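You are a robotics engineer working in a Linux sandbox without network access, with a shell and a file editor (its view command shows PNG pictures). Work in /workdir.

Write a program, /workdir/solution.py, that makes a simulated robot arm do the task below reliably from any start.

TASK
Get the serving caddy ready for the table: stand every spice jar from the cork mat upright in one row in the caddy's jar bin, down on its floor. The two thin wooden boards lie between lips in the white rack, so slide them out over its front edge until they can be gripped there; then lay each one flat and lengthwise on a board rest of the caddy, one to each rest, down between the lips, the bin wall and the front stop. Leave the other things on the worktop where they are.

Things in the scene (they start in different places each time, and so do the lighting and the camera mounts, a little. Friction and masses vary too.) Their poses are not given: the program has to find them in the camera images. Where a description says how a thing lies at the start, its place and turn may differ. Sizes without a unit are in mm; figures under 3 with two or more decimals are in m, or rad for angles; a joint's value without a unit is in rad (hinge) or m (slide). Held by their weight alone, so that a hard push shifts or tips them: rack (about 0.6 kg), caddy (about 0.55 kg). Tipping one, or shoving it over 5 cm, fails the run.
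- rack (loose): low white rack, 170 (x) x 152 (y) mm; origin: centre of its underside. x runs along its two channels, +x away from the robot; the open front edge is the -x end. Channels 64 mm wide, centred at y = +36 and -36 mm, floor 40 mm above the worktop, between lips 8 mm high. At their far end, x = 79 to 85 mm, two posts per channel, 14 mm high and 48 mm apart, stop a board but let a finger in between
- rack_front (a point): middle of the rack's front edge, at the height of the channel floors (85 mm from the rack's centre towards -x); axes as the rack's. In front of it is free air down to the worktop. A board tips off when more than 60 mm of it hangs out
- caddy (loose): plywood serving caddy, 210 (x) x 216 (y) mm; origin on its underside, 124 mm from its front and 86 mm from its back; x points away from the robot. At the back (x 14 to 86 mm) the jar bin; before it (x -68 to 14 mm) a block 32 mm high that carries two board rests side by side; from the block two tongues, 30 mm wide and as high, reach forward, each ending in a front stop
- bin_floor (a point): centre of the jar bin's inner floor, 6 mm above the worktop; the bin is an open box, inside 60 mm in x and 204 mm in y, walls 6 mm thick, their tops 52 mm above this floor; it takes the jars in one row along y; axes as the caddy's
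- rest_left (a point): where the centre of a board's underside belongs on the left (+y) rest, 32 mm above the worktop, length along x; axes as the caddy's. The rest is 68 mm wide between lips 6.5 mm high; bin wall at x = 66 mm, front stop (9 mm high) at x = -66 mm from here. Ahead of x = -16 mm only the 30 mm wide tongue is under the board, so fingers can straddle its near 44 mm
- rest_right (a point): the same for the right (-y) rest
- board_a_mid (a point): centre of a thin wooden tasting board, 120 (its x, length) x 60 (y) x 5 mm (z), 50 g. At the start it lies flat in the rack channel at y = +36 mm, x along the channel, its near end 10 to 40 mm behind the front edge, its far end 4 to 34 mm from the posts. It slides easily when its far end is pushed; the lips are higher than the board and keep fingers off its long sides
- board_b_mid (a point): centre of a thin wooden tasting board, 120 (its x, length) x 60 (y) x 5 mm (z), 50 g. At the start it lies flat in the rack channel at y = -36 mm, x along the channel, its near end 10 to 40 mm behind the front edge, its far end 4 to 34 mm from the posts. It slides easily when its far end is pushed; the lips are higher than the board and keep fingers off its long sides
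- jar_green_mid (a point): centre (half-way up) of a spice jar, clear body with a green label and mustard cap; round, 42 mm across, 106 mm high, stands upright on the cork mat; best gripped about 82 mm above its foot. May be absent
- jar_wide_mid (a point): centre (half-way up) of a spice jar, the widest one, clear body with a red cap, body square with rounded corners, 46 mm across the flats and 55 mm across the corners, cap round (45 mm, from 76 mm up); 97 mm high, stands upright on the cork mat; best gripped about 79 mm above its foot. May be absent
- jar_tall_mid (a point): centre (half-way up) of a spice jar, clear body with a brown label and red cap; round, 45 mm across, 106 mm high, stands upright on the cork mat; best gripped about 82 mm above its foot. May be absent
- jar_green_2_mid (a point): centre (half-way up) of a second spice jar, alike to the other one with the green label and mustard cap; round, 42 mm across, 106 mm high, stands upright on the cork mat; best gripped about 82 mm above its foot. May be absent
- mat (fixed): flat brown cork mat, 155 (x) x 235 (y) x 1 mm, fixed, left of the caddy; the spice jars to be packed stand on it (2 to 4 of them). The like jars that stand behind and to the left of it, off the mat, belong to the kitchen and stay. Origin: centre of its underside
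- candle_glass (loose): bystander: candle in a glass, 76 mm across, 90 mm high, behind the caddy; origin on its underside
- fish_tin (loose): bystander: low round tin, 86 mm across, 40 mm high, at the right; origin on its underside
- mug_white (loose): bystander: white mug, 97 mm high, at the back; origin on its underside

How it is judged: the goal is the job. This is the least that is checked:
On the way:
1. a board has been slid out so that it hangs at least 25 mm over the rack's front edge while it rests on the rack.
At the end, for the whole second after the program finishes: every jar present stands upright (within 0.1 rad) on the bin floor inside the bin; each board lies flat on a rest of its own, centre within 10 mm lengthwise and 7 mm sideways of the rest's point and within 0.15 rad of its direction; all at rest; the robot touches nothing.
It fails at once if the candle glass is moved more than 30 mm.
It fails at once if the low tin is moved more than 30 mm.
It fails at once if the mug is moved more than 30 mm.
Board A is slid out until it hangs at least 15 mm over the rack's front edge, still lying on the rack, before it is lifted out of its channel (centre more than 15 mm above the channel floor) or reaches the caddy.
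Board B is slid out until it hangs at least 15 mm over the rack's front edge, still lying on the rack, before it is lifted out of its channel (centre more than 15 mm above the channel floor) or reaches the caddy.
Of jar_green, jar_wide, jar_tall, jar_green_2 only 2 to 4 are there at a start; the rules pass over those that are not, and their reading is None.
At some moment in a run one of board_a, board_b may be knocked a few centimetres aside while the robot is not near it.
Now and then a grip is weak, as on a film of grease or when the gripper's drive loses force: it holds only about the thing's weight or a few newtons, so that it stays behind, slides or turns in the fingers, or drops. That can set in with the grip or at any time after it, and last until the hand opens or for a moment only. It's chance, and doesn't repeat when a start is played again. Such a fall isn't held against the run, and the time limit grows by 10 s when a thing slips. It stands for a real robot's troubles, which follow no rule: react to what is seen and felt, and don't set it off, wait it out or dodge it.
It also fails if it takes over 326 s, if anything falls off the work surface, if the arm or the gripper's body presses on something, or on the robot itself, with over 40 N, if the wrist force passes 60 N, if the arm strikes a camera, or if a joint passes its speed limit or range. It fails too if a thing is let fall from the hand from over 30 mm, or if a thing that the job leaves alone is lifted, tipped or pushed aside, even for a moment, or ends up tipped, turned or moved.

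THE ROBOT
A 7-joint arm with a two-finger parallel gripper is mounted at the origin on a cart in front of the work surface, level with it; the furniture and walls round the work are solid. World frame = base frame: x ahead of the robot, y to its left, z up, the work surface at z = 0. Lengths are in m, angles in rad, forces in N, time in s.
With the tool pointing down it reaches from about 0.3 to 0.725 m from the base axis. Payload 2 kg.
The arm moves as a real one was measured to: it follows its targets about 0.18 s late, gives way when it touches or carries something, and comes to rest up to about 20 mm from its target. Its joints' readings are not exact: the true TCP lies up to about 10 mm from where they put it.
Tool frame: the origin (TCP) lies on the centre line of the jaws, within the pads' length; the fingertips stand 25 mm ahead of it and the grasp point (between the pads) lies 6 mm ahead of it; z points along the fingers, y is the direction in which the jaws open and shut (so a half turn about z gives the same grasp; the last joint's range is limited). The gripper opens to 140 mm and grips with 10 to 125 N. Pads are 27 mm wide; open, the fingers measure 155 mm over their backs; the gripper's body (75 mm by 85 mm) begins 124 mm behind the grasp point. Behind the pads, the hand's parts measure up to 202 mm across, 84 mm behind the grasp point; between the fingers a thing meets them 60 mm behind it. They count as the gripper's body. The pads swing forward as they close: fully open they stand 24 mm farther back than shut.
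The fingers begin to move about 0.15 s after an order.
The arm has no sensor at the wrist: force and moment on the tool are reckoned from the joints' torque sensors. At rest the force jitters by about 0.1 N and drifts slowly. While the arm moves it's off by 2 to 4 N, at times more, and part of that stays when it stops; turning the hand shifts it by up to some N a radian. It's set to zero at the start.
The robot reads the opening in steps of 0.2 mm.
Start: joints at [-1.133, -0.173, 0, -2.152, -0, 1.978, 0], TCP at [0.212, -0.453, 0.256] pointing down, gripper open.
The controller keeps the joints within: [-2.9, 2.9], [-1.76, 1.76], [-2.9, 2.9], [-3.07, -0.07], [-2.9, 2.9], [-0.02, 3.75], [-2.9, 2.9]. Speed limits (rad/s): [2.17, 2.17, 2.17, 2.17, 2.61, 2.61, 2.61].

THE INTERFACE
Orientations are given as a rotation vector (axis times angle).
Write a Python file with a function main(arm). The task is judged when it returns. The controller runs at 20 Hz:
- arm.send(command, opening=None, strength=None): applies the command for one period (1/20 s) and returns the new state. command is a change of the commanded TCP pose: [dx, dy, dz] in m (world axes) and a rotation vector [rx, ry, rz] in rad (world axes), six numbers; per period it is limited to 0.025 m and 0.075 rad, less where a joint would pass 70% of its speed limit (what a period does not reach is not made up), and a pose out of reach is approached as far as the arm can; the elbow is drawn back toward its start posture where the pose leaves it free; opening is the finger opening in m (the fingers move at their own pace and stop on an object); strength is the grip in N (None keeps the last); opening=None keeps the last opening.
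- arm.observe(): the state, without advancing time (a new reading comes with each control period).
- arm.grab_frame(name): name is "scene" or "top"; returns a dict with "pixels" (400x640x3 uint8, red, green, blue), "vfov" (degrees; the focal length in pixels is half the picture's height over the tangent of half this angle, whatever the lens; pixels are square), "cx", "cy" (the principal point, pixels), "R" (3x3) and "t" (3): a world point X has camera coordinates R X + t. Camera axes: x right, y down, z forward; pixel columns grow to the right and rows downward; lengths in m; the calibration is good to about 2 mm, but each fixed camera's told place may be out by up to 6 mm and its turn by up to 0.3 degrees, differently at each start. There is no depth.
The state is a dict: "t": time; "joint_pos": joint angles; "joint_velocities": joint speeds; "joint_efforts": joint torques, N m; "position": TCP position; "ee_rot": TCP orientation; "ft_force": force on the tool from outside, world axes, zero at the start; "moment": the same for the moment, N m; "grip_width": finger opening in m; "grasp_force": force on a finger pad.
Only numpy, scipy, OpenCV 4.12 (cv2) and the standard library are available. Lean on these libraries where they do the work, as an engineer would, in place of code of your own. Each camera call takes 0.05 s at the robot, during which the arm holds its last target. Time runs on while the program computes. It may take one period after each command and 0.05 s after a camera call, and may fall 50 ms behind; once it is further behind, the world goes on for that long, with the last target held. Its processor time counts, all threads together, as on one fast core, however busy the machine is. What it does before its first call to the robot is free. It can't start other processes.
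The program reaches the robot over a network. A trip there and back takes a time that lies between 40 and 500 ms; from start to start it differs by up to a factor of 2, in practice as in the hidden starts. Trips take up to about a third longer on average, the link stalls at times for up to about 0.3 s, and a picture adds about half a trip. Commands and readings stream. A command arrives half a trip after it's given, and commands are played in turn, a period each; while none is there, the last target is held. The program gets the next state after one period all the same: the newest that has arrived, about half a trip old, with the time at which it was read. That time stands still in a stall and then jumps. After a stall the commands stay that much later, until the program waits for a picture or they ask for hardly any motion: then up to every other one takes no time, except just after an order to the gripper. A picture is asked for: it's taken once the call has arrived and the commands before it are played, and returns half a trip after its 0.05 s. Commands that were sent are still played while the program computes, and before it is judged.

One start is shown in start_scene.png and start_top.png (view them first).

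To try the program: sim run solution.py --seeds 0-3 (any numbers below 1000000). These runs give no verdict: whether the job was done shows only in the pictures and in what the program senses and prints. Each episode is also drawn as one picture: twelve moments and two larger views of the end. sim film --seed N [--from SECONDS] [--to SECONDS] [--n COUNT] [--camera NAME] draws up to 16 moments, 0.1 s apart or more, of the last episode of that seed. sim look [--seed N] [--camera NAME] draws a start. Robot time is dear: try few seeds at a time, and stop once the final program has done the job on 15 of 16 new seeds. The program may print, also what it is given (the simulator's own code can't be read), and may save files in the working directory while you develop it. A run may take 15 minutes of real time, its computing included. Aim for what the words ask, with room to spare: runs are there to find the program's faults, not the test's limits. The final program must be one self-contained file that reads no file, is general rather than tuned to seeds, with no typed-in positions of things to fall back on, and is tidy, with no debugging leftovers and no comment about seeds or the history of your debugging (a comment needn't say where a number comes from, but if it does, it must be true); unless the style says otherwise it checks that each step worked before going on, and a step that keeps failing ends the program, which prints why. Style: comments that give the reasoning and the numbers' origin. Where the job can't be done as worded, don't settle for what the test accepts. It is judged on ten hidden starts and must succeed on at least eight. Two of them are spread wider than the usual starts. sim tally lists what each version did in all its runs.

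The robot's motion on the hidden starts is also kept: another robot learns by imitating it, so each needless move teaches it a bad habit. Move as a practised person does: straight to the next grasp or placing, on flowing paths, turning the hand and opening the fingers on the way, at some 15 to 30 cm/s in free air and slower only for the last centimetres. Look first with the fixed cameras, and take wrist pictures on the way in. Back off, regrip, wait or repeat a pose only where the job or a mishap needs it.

View /workdir/start_scene.png

View /workdir/start_top.png

```bash
cd /workdir; ls -la; sim --help; sim run --help; sim look --help; sim film --help; nproc; python3 -V
```

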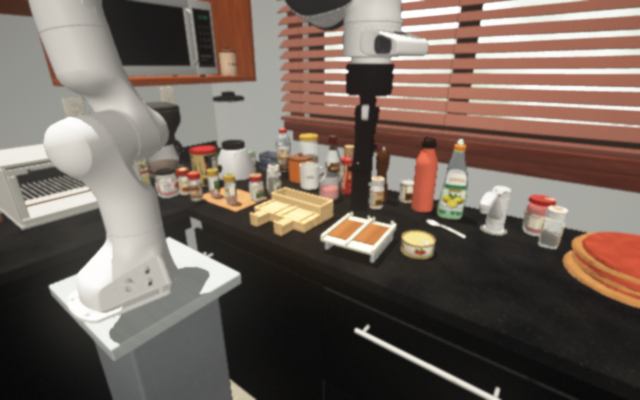

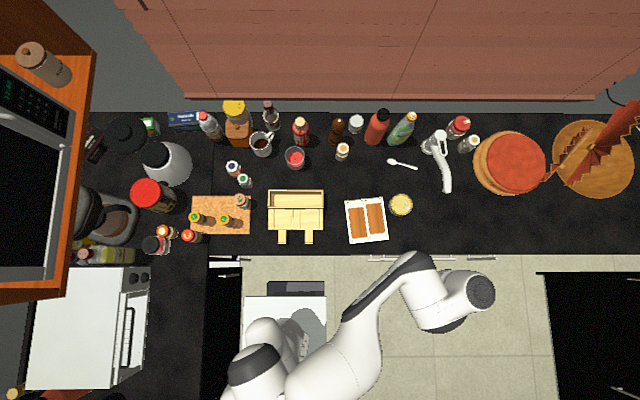

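```text
total 784
drwxr-xr-x  3 agent agent   4096 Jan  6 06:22 .
drwxr-xr-x 23 root  root    4096 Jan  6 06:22 ..
drwxr-xr-x  2 agent agent   4096 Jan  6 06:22 pics
-rw-r--r--  1 agent agent 310323 Jan  1  1970 start_scene.png
-rw-r--r--  1 agent agent 478063 Jan  1  1970 start_top.png
usage: sim [-h] {run,look,film,tally} ...

positional arguments:
  {run,look,film,tally}

options:
  -h, --help            show this help message and exit
usage: sim run [-h] [--seeds SEEDS] [--film] program

positional arguments:
  program

options:
  -h, --help     show this help message and exit
  --seeds SEEDS
  --film
usage: sim look [-h] [--seed SEED] [--camera CAMERA]

options:
  -h, --help       show this help message and exit
  --seed SEED
  --camera CAMERA
usage: sim film [-h] [--seed SEED] [--from START] [--to STOP] [--n N]
                [--camera CAMERA]

options:
  -h, --help       show this help message and exit
  --seed SEED
  --from START
  --to STOP
  --n N
  --camera CAMERA
4
Python 3.13.15
```

```bash
cd /workdir; mkdir -p data; cat > cap.py <<'E'
import numpy as np, pickle, time
def main(arm):
    s=arm.observe()
    fr=[{n:arm.grab_frame(n) for n in ("top","scene")} for i in range(2)]
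    s2=arm.observe()
    k=int(abs(fr[0]['top']['t'][0])*1e7)%100000
    pickle.dump((s,fr),open(f'data/s_{k}.pkl','wb'))
    print(k,s,s2['t'])
    for n in fr[0]:
        f=fr[0][n]; print(n,{a:f[a] for a in f if a!='pixels'}, -np.array(f['R']).T@f['t'])
E
sim run cap.py --seeds 0-1; ls pics data; sim tally
```

```text
seed 0: ran (2.1 s)
  peaks (forces smoothed over 0.04 s; joint_speed as a share of its limit): {'wrist_N': 0.06, 'joint_speed': 0.0}
  printed:
    10594 {'t': 0.0, 'joint_pos': array([-1.13302521e+00, -1.69054991e-01,  7.67754317e-05, -2.15246686e+00,
            2.15091811e-08,  1.97809285e+00,  4.72923203e-05]), 'joint_velocities': array([-0.00248326, -0.00158901, -0.00187938, -0.00017568,  0.00100457,
            0.0032917 ,  0.00058789]), 'joint_efforts': array([-8.38539004e-03, -2.64566227e+01, -1.88322689e-01,  2.43674534e+01,
            6.41967835e-01,  2.67317570e+00,  8.16686832e-02]), 'position': array([ 0.21168814, -0.45217988,  0.25363602]), 'ee_rot': array([-2.64842391,  1.68450206,  0.00705459]), 'ft_force': array([0., 0., 0.]), 'moment': array([-0.00293885, -0.00190095, -0.00442049]), 'grasp_force': 0.0, 'grip_width': 0.140044} 0.75
    top {'vfov': 60.998311212861815, 'cx': 319.04416608382763, 'cy': 200.28775797471633, 'R': array([[ 0.00258949, -0.99999394,  0.00232849],
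           [-0.98335118, -0.00296946, -0.18169106],
           [ 0.18169687, -0.00181923, -0.98335291]]), 't': array([-0.10105943,  0.54063486,  1.27857444])} [ 0.29958264 -0.0971274   1.35575373]
    scene {'vfov': 61.40756661339497, 'cx': 317.3313047442959, 'cy': 200.14723376175675, 'R': array([[ 0.60672326, -0.79432379, -0.03060391],
           [-0.30206381, -0.19476973, -0.93317855],
           [ 0.73528521,  0.57542546, -0.3581078 ]]), 't': array([-0.41394051,  0.18747749,  0.80679544])} [-0.28544726 -0.7565385   0.45120152]
seed 1: ran (2.18 s)
  peaks (forces smoothed over 0.04 s; joint_speed as a share of its limit): {'wrist_N': 0.06, 'joint_speed': 0.0}
  printed:
    70545 {'t': 0.0, 'joint_pos': array([-1.13299479e+00, -1.69027117e-01,  3.43583375e-05, -2.15249713e+00,
            8.61350946e-06,  1.97817330e+00, -1.28261039e-05]), 'joint_velocities': array([-0.00214042, -0.00071832,  0.00259365,  0.00185255,  0.00129887,
            0.00151208,  0.00125958]), 'joint_efforts': array([-7.57752317e-03, -2.64506114e+01, -1.85432839e-01,  2.43746091e+01,
            6.47322622e-01,  2.67548446e+00,  8.15745625e-02]), 'position': array([ 0.21169055, -0.45219177,  0.25361478]), 'ee_rot': array([-2.64846143,  1.68444164,  0.00701225]), 'ft_force': array([0., 0., 0.]), 'moment': array([ 0.00436219, -0.00998048,  0.00295283]), 'grasp_force': 0.0, 'grip_width': 0.140044} 0.825
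    top {'vfov': 60.998311212861815, 'cx': 319.04416608382763, 'cy': 200.28775797471633, 'R': array([[-0.01908401, -0.99981112,  0.00367793],
           [-0.98733303,  0.01826606, -0.15760658],
           [ 0.15750963, -0.0066391 , -0.98749513]]), 't': array([-0.10705454,  0.51050535,  1.28650481])} [ 0.29935887 -0.107818    1.35126998]
    scene {'vfov': 61.40756661339497, 'cx': 317.3313047442959, 'cy': 200.14723376175675, 'R': array([[ 0.61198009, -0.79086394, -0.0038212 ],
           [-0.28538861, -0.21632593, -0.93367898],
           [ 0.73758641,  0.57248347, -0.35809072]]), 't': array([-0.41725313,  0.18723937,  0.78372208])} [-0.26927616 -0.73815366  0.45387066]
2 run
data:
s_10594.pkl
s_70545.pkl

pics:
version 1, cap.py: 2 runs, on seeds 0-1; peak wrist force 0 N, highest fall 0 mm, largest shift of a thing to be left alone 0 mm
The program as it stands hasn't run.
```

```bash
cd /workdir; sed -i '/^    for n in fr\[0\]/,$d; s/print(k,s,s2\[.t.\])/print(k,s2["t"])/' cap.py; sim run cap.py --seeds 2-15 | grep -v peaks | paste - - - | tee cap.log; ls pics; sim look --seed 0; sim look --seed 0 --camera x
```

```text
seed 2: ran (2.15 s)	  printed:	    59586 0.8
seed 3: ran (2.17 s)	  printed:	    54097 0.8083
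seed 4: ran (2.18 s)	  printed:	    40773 0.825
seed 5: ran (2.38 s)	  printed:	    47850 1.0083
seed 6: ran (2.3 s)	  printed:	    36675 0.9333
seed 7: ran (2.25 s)	  printed:	    76716 0.8917
seed 8: ran (2.29 s)	  printed:	    78335 0.925
seed 9: ran (2.34 s)	  printed:	    10357 0.975
seed 10: ran (2.44 s)	  printed:	    75831 1.0667
seed 11: ran (2.37 s)	  printed:	    88241 0.9917
seed 12: ran (2.12 s)	  printed:	    8570 0.7667
seed 13: ran (2.02 s)	  printed:	    39175 0.675
seed 14: ran (2.2 s)	  printed:	    91510 0.8417
seed 15: ran (2.28 s)	  printed:	    6023 0.9167
14 run		
picture: /workdir/pics/look_1.png
refused: cameras: scene, top
```

```bash
cd /workdir; cat > util.py <<'E'
import pickle,numpy as np,cv2
keys=[10594,70545,59586,54097,40773,47850,36675,76716,78335,10357,75831,88241,8570,39175,91510,6023]
def load(i): return pickle.load(open(f'data/s_{keys[i]}.pkl','rb'))
def proj(f,P):
    P=np.asarray(P,float);c=P@np.array(f['R']).T+f['t'];F=200/np.tan(np.radians(f['vfov'])/2)
    return c[...,:2]/c[...,2:]*F+[f['cx'],f['cy']]
def save(n,im): cv2.imwrite(n,im[...,::-1])
E
python3 -c "
from util import *
for n,(x0,x1,y0,y1),s in (('top',(150,430,130,270),3.4),('scene',(150,450,140,280),3.2)):
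  ims=[cv2.resize(load(i)[1][0][n]['pixels'][y0:y1,x0:x1],None,fx=s,fy=s,interpolation=cv2.INTER_CUBIC) for i in range(16)]
  for k in range(2):
    save(f'pics/{n}{k}.png',np.vstack([np.hstack(ims[8*k+2*j:8*k+2*j+2]) for j in range(4)]))
"
```

View /workdir/pics/top0.png

View /workdir/pics/scene0.png

View /workdir/pics/top1.png

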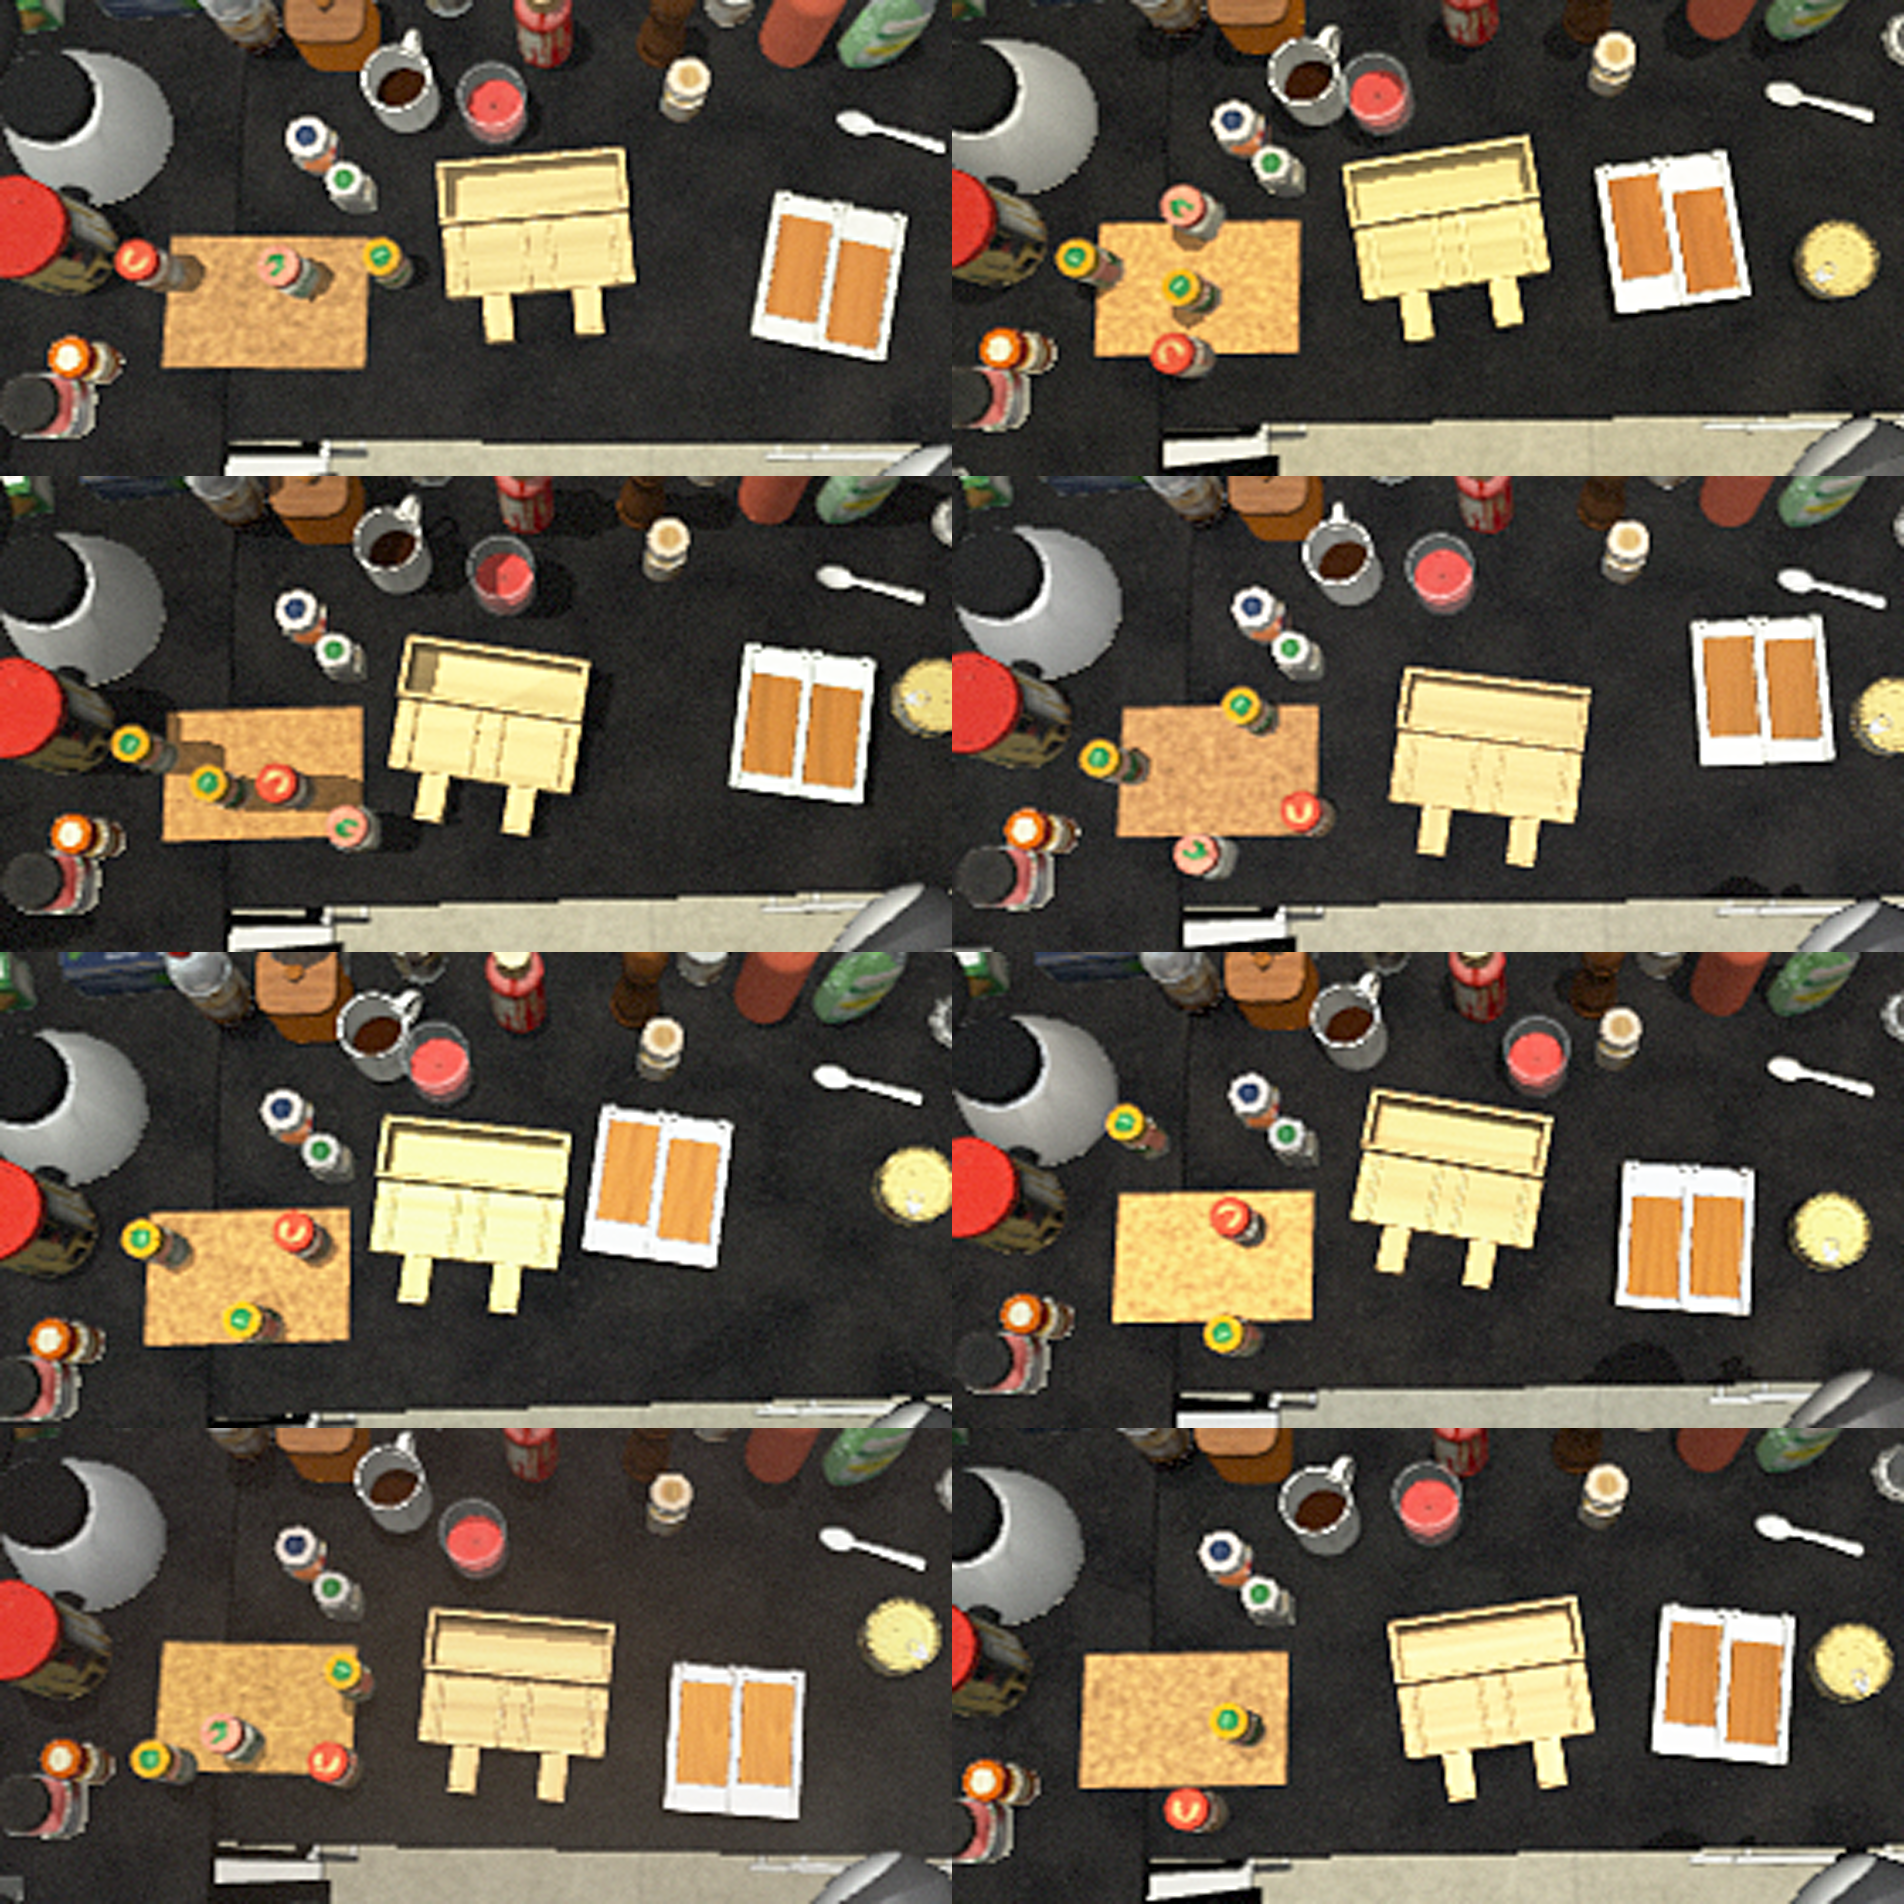

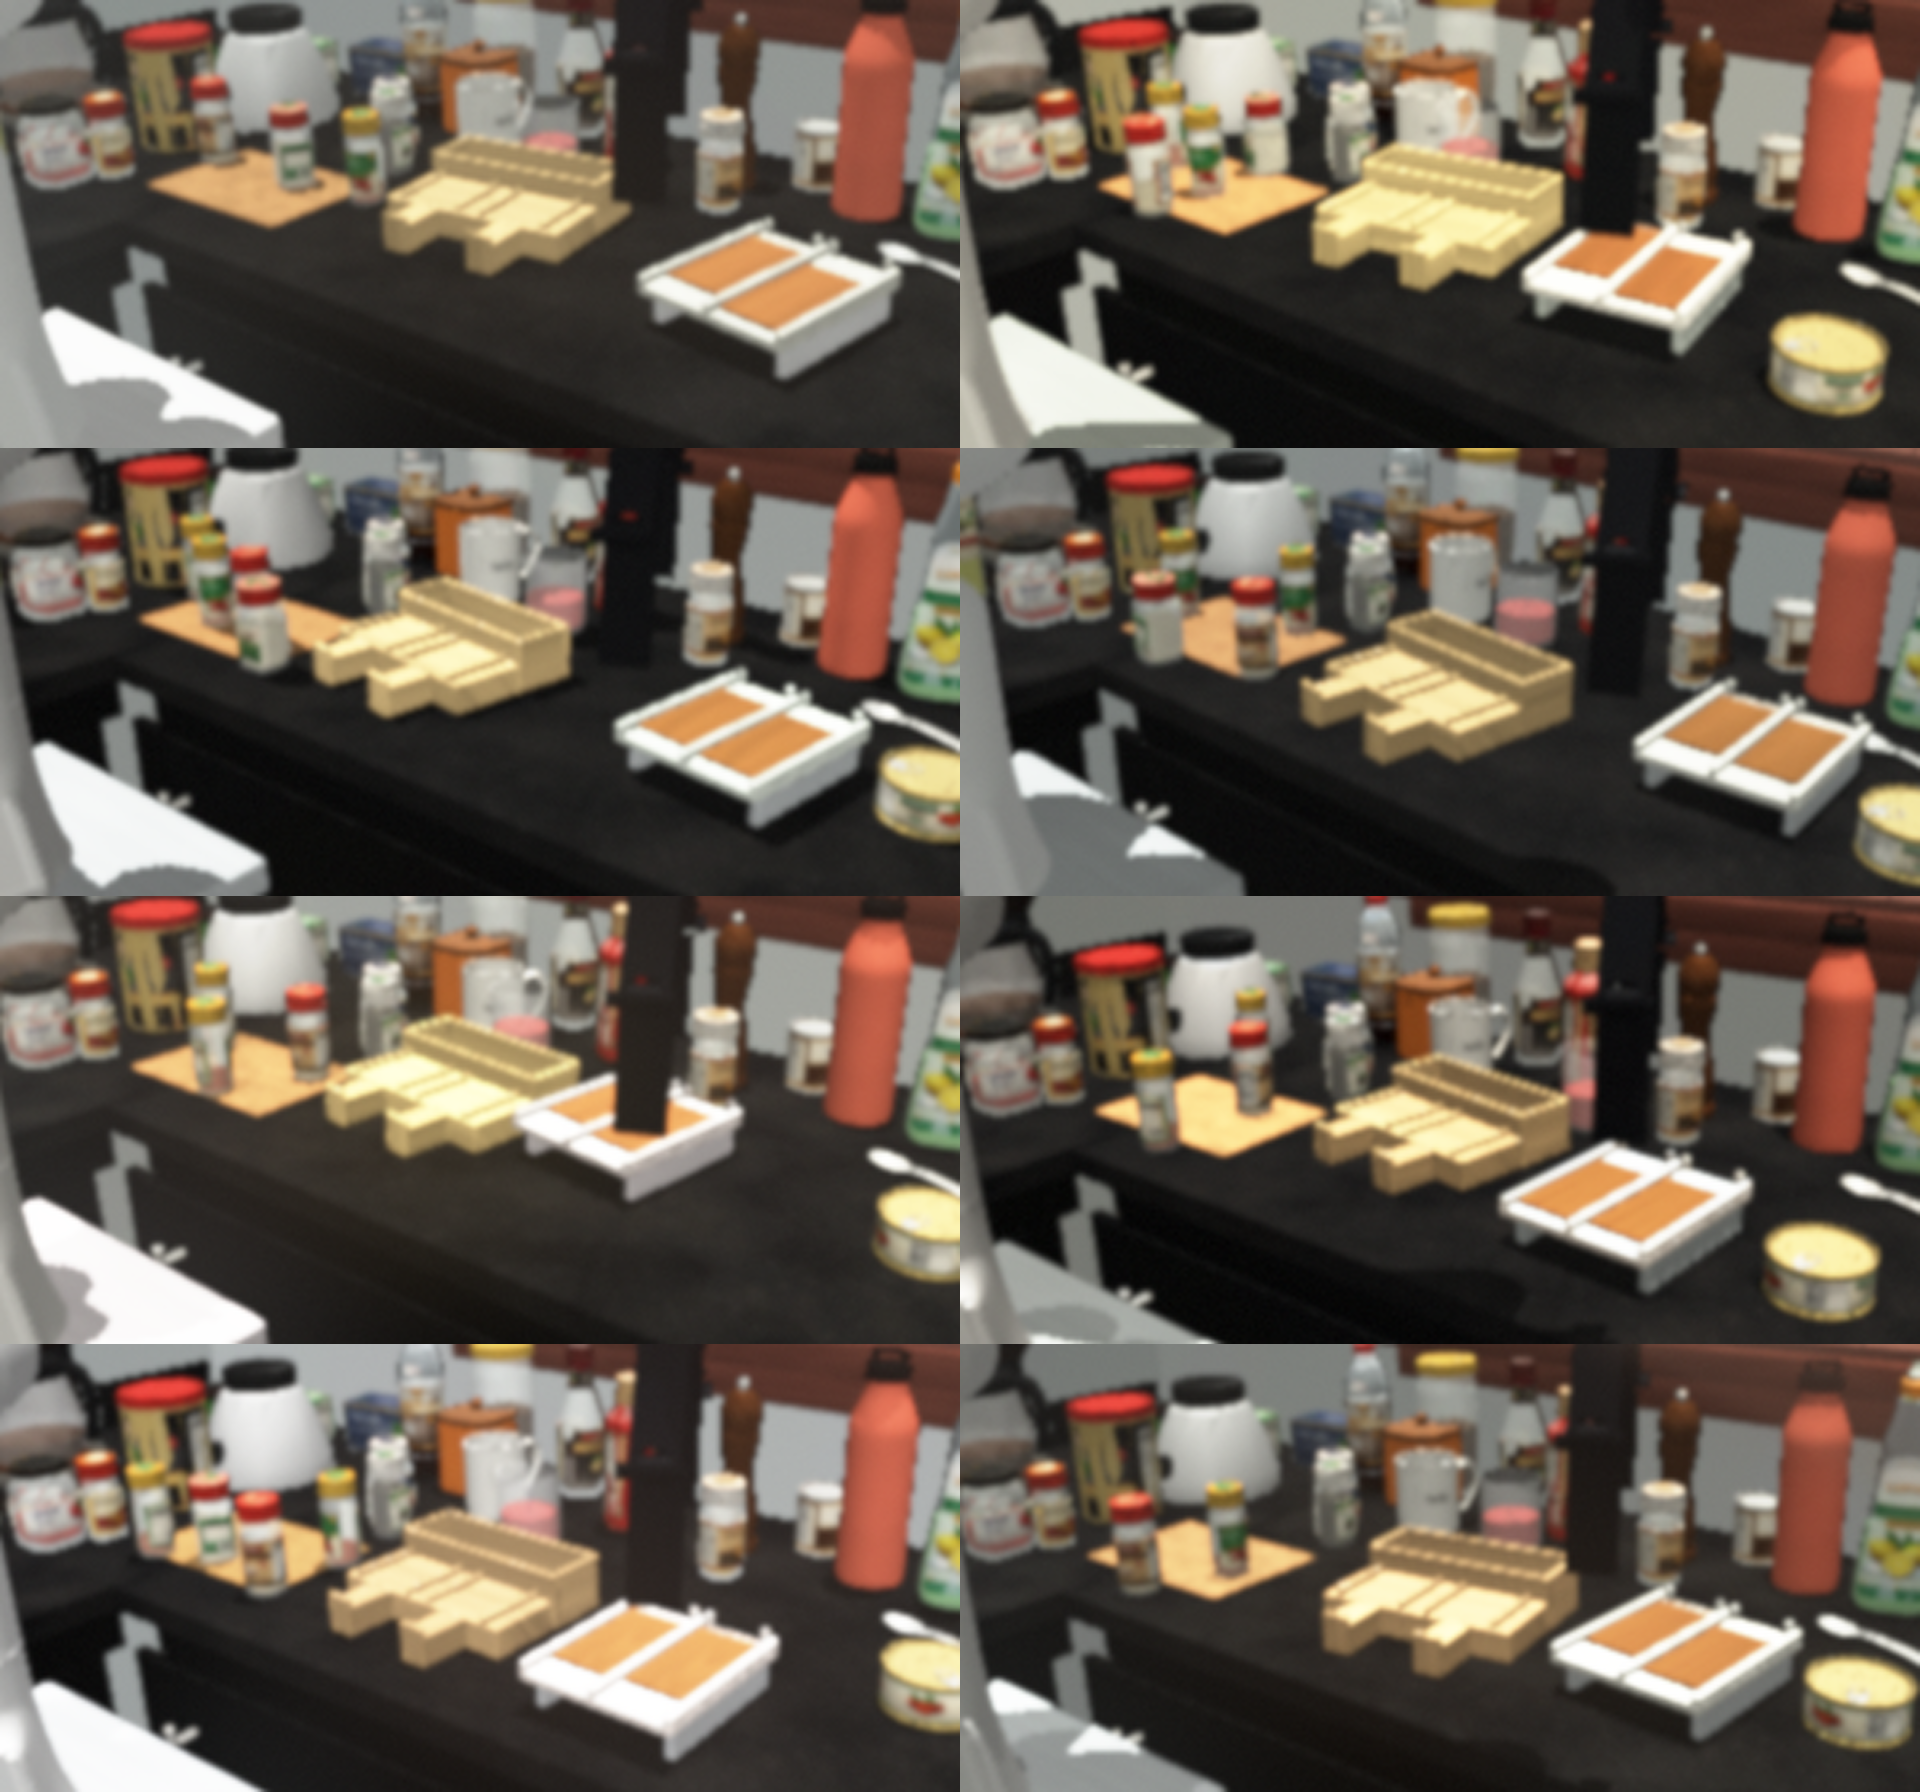

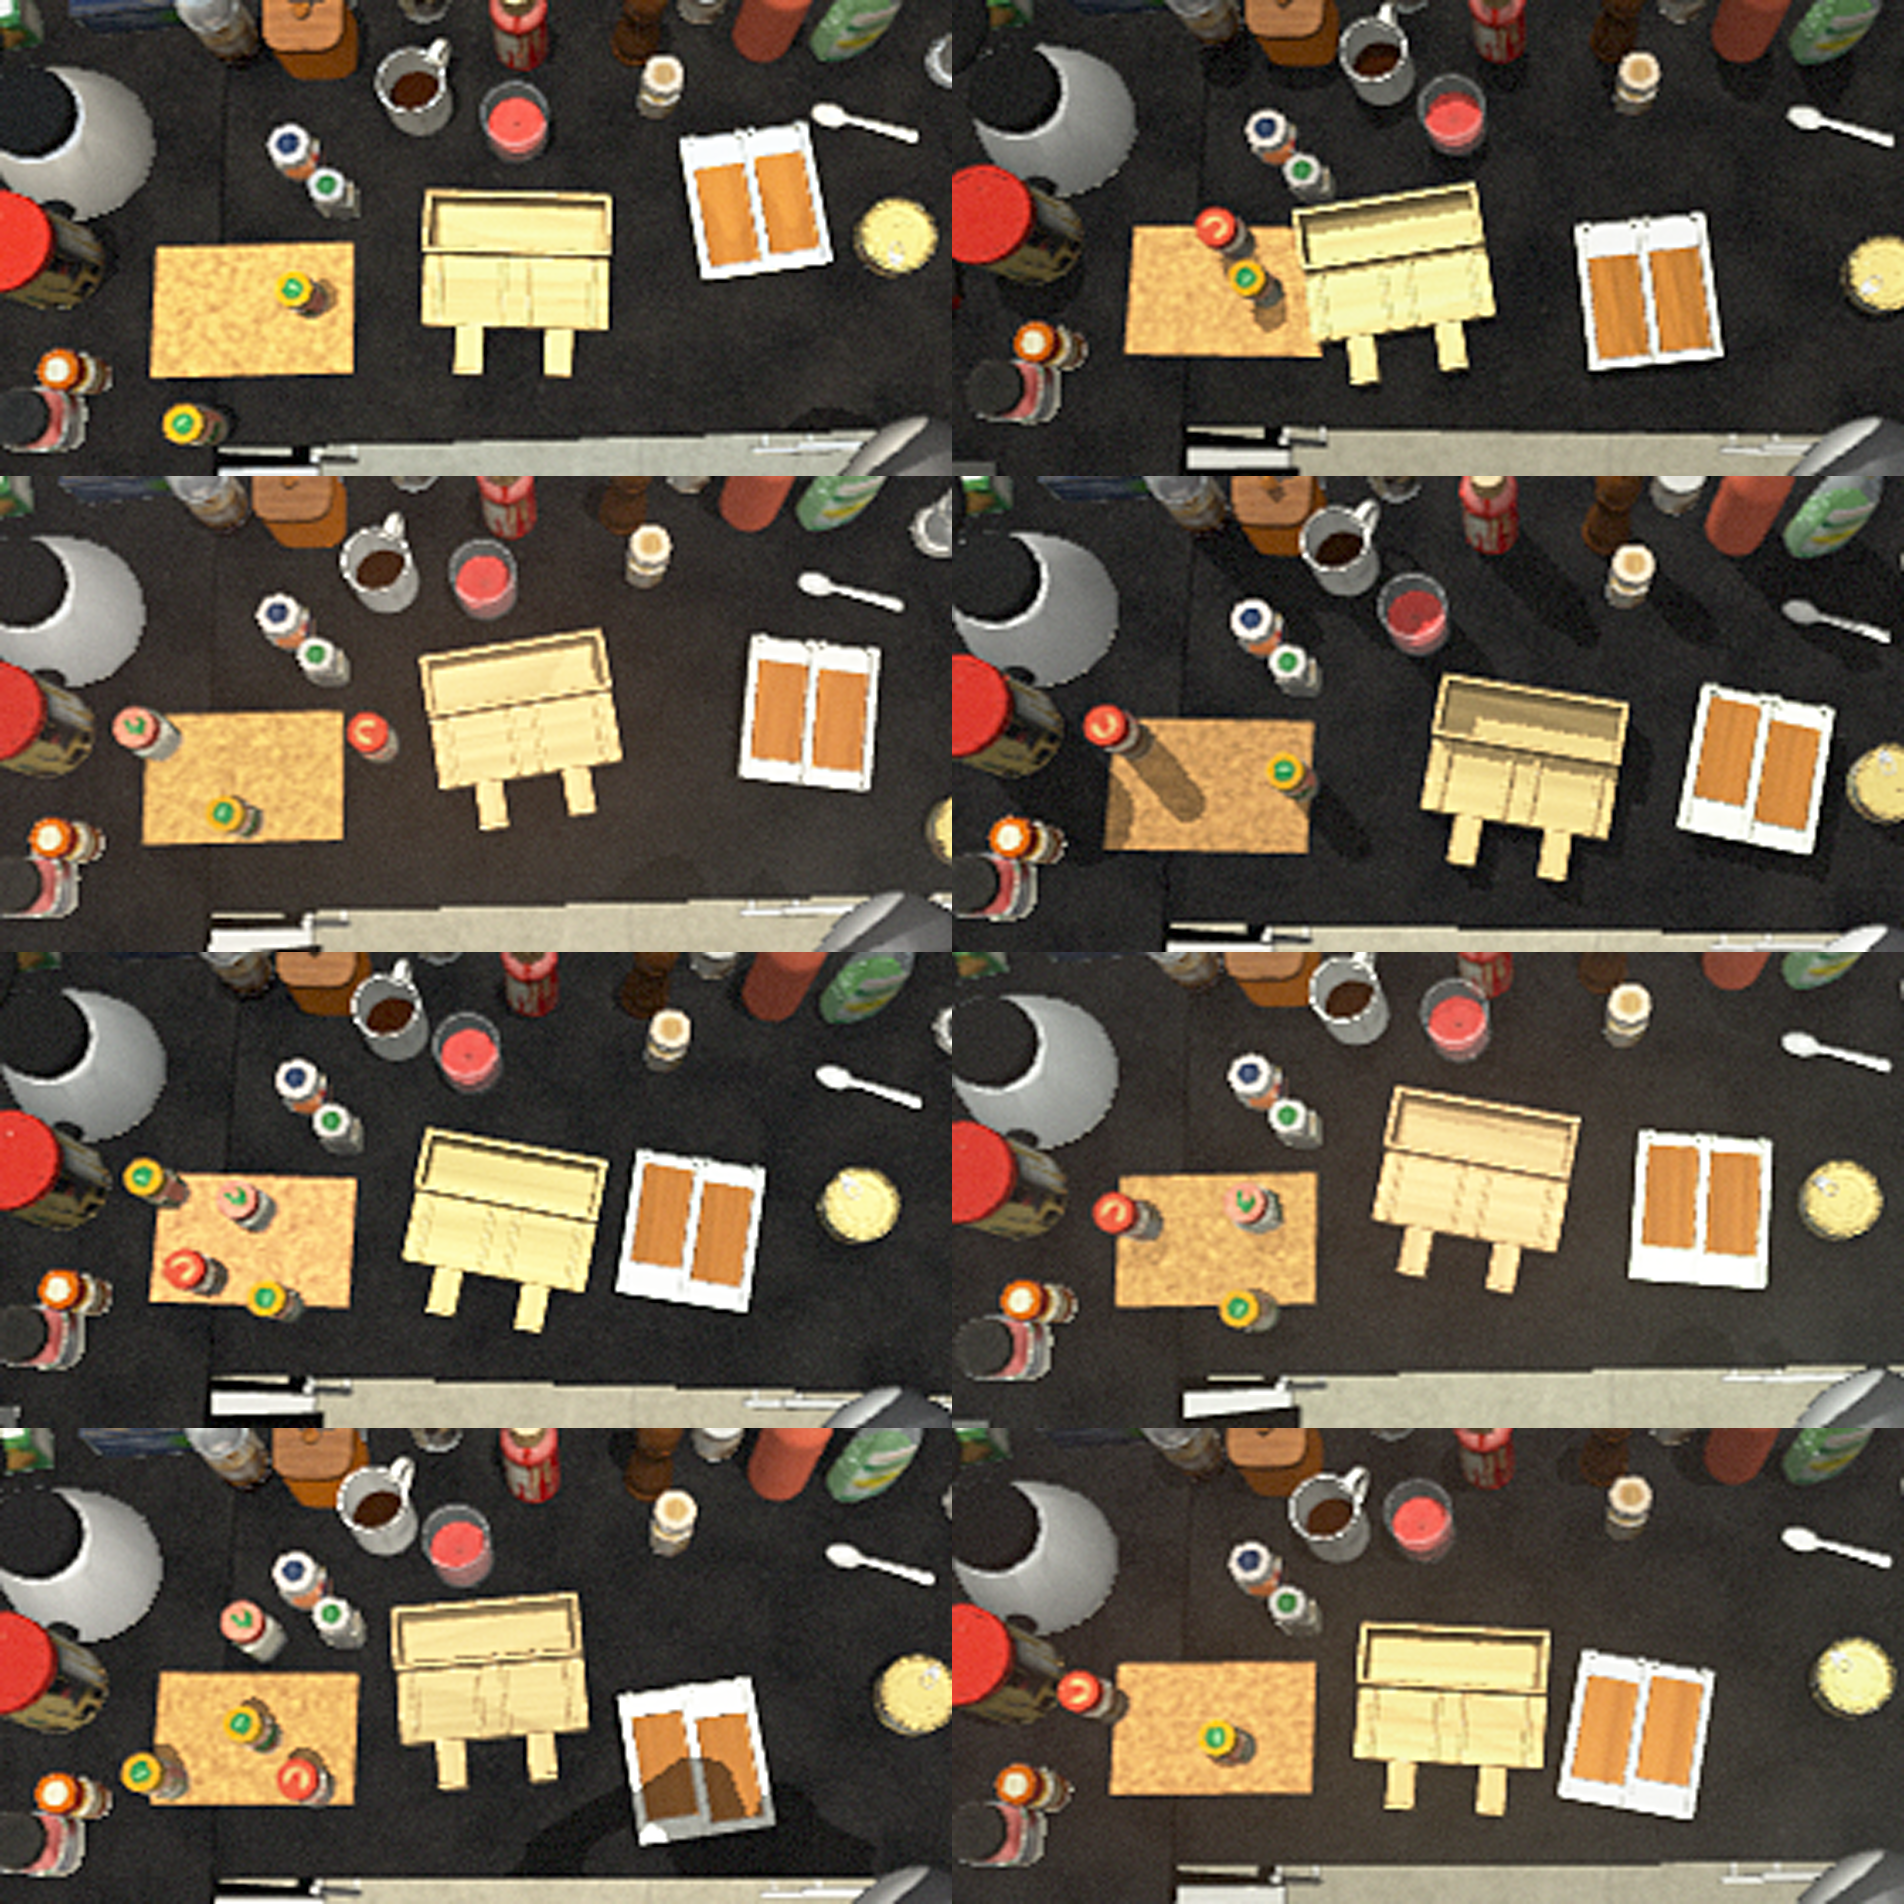

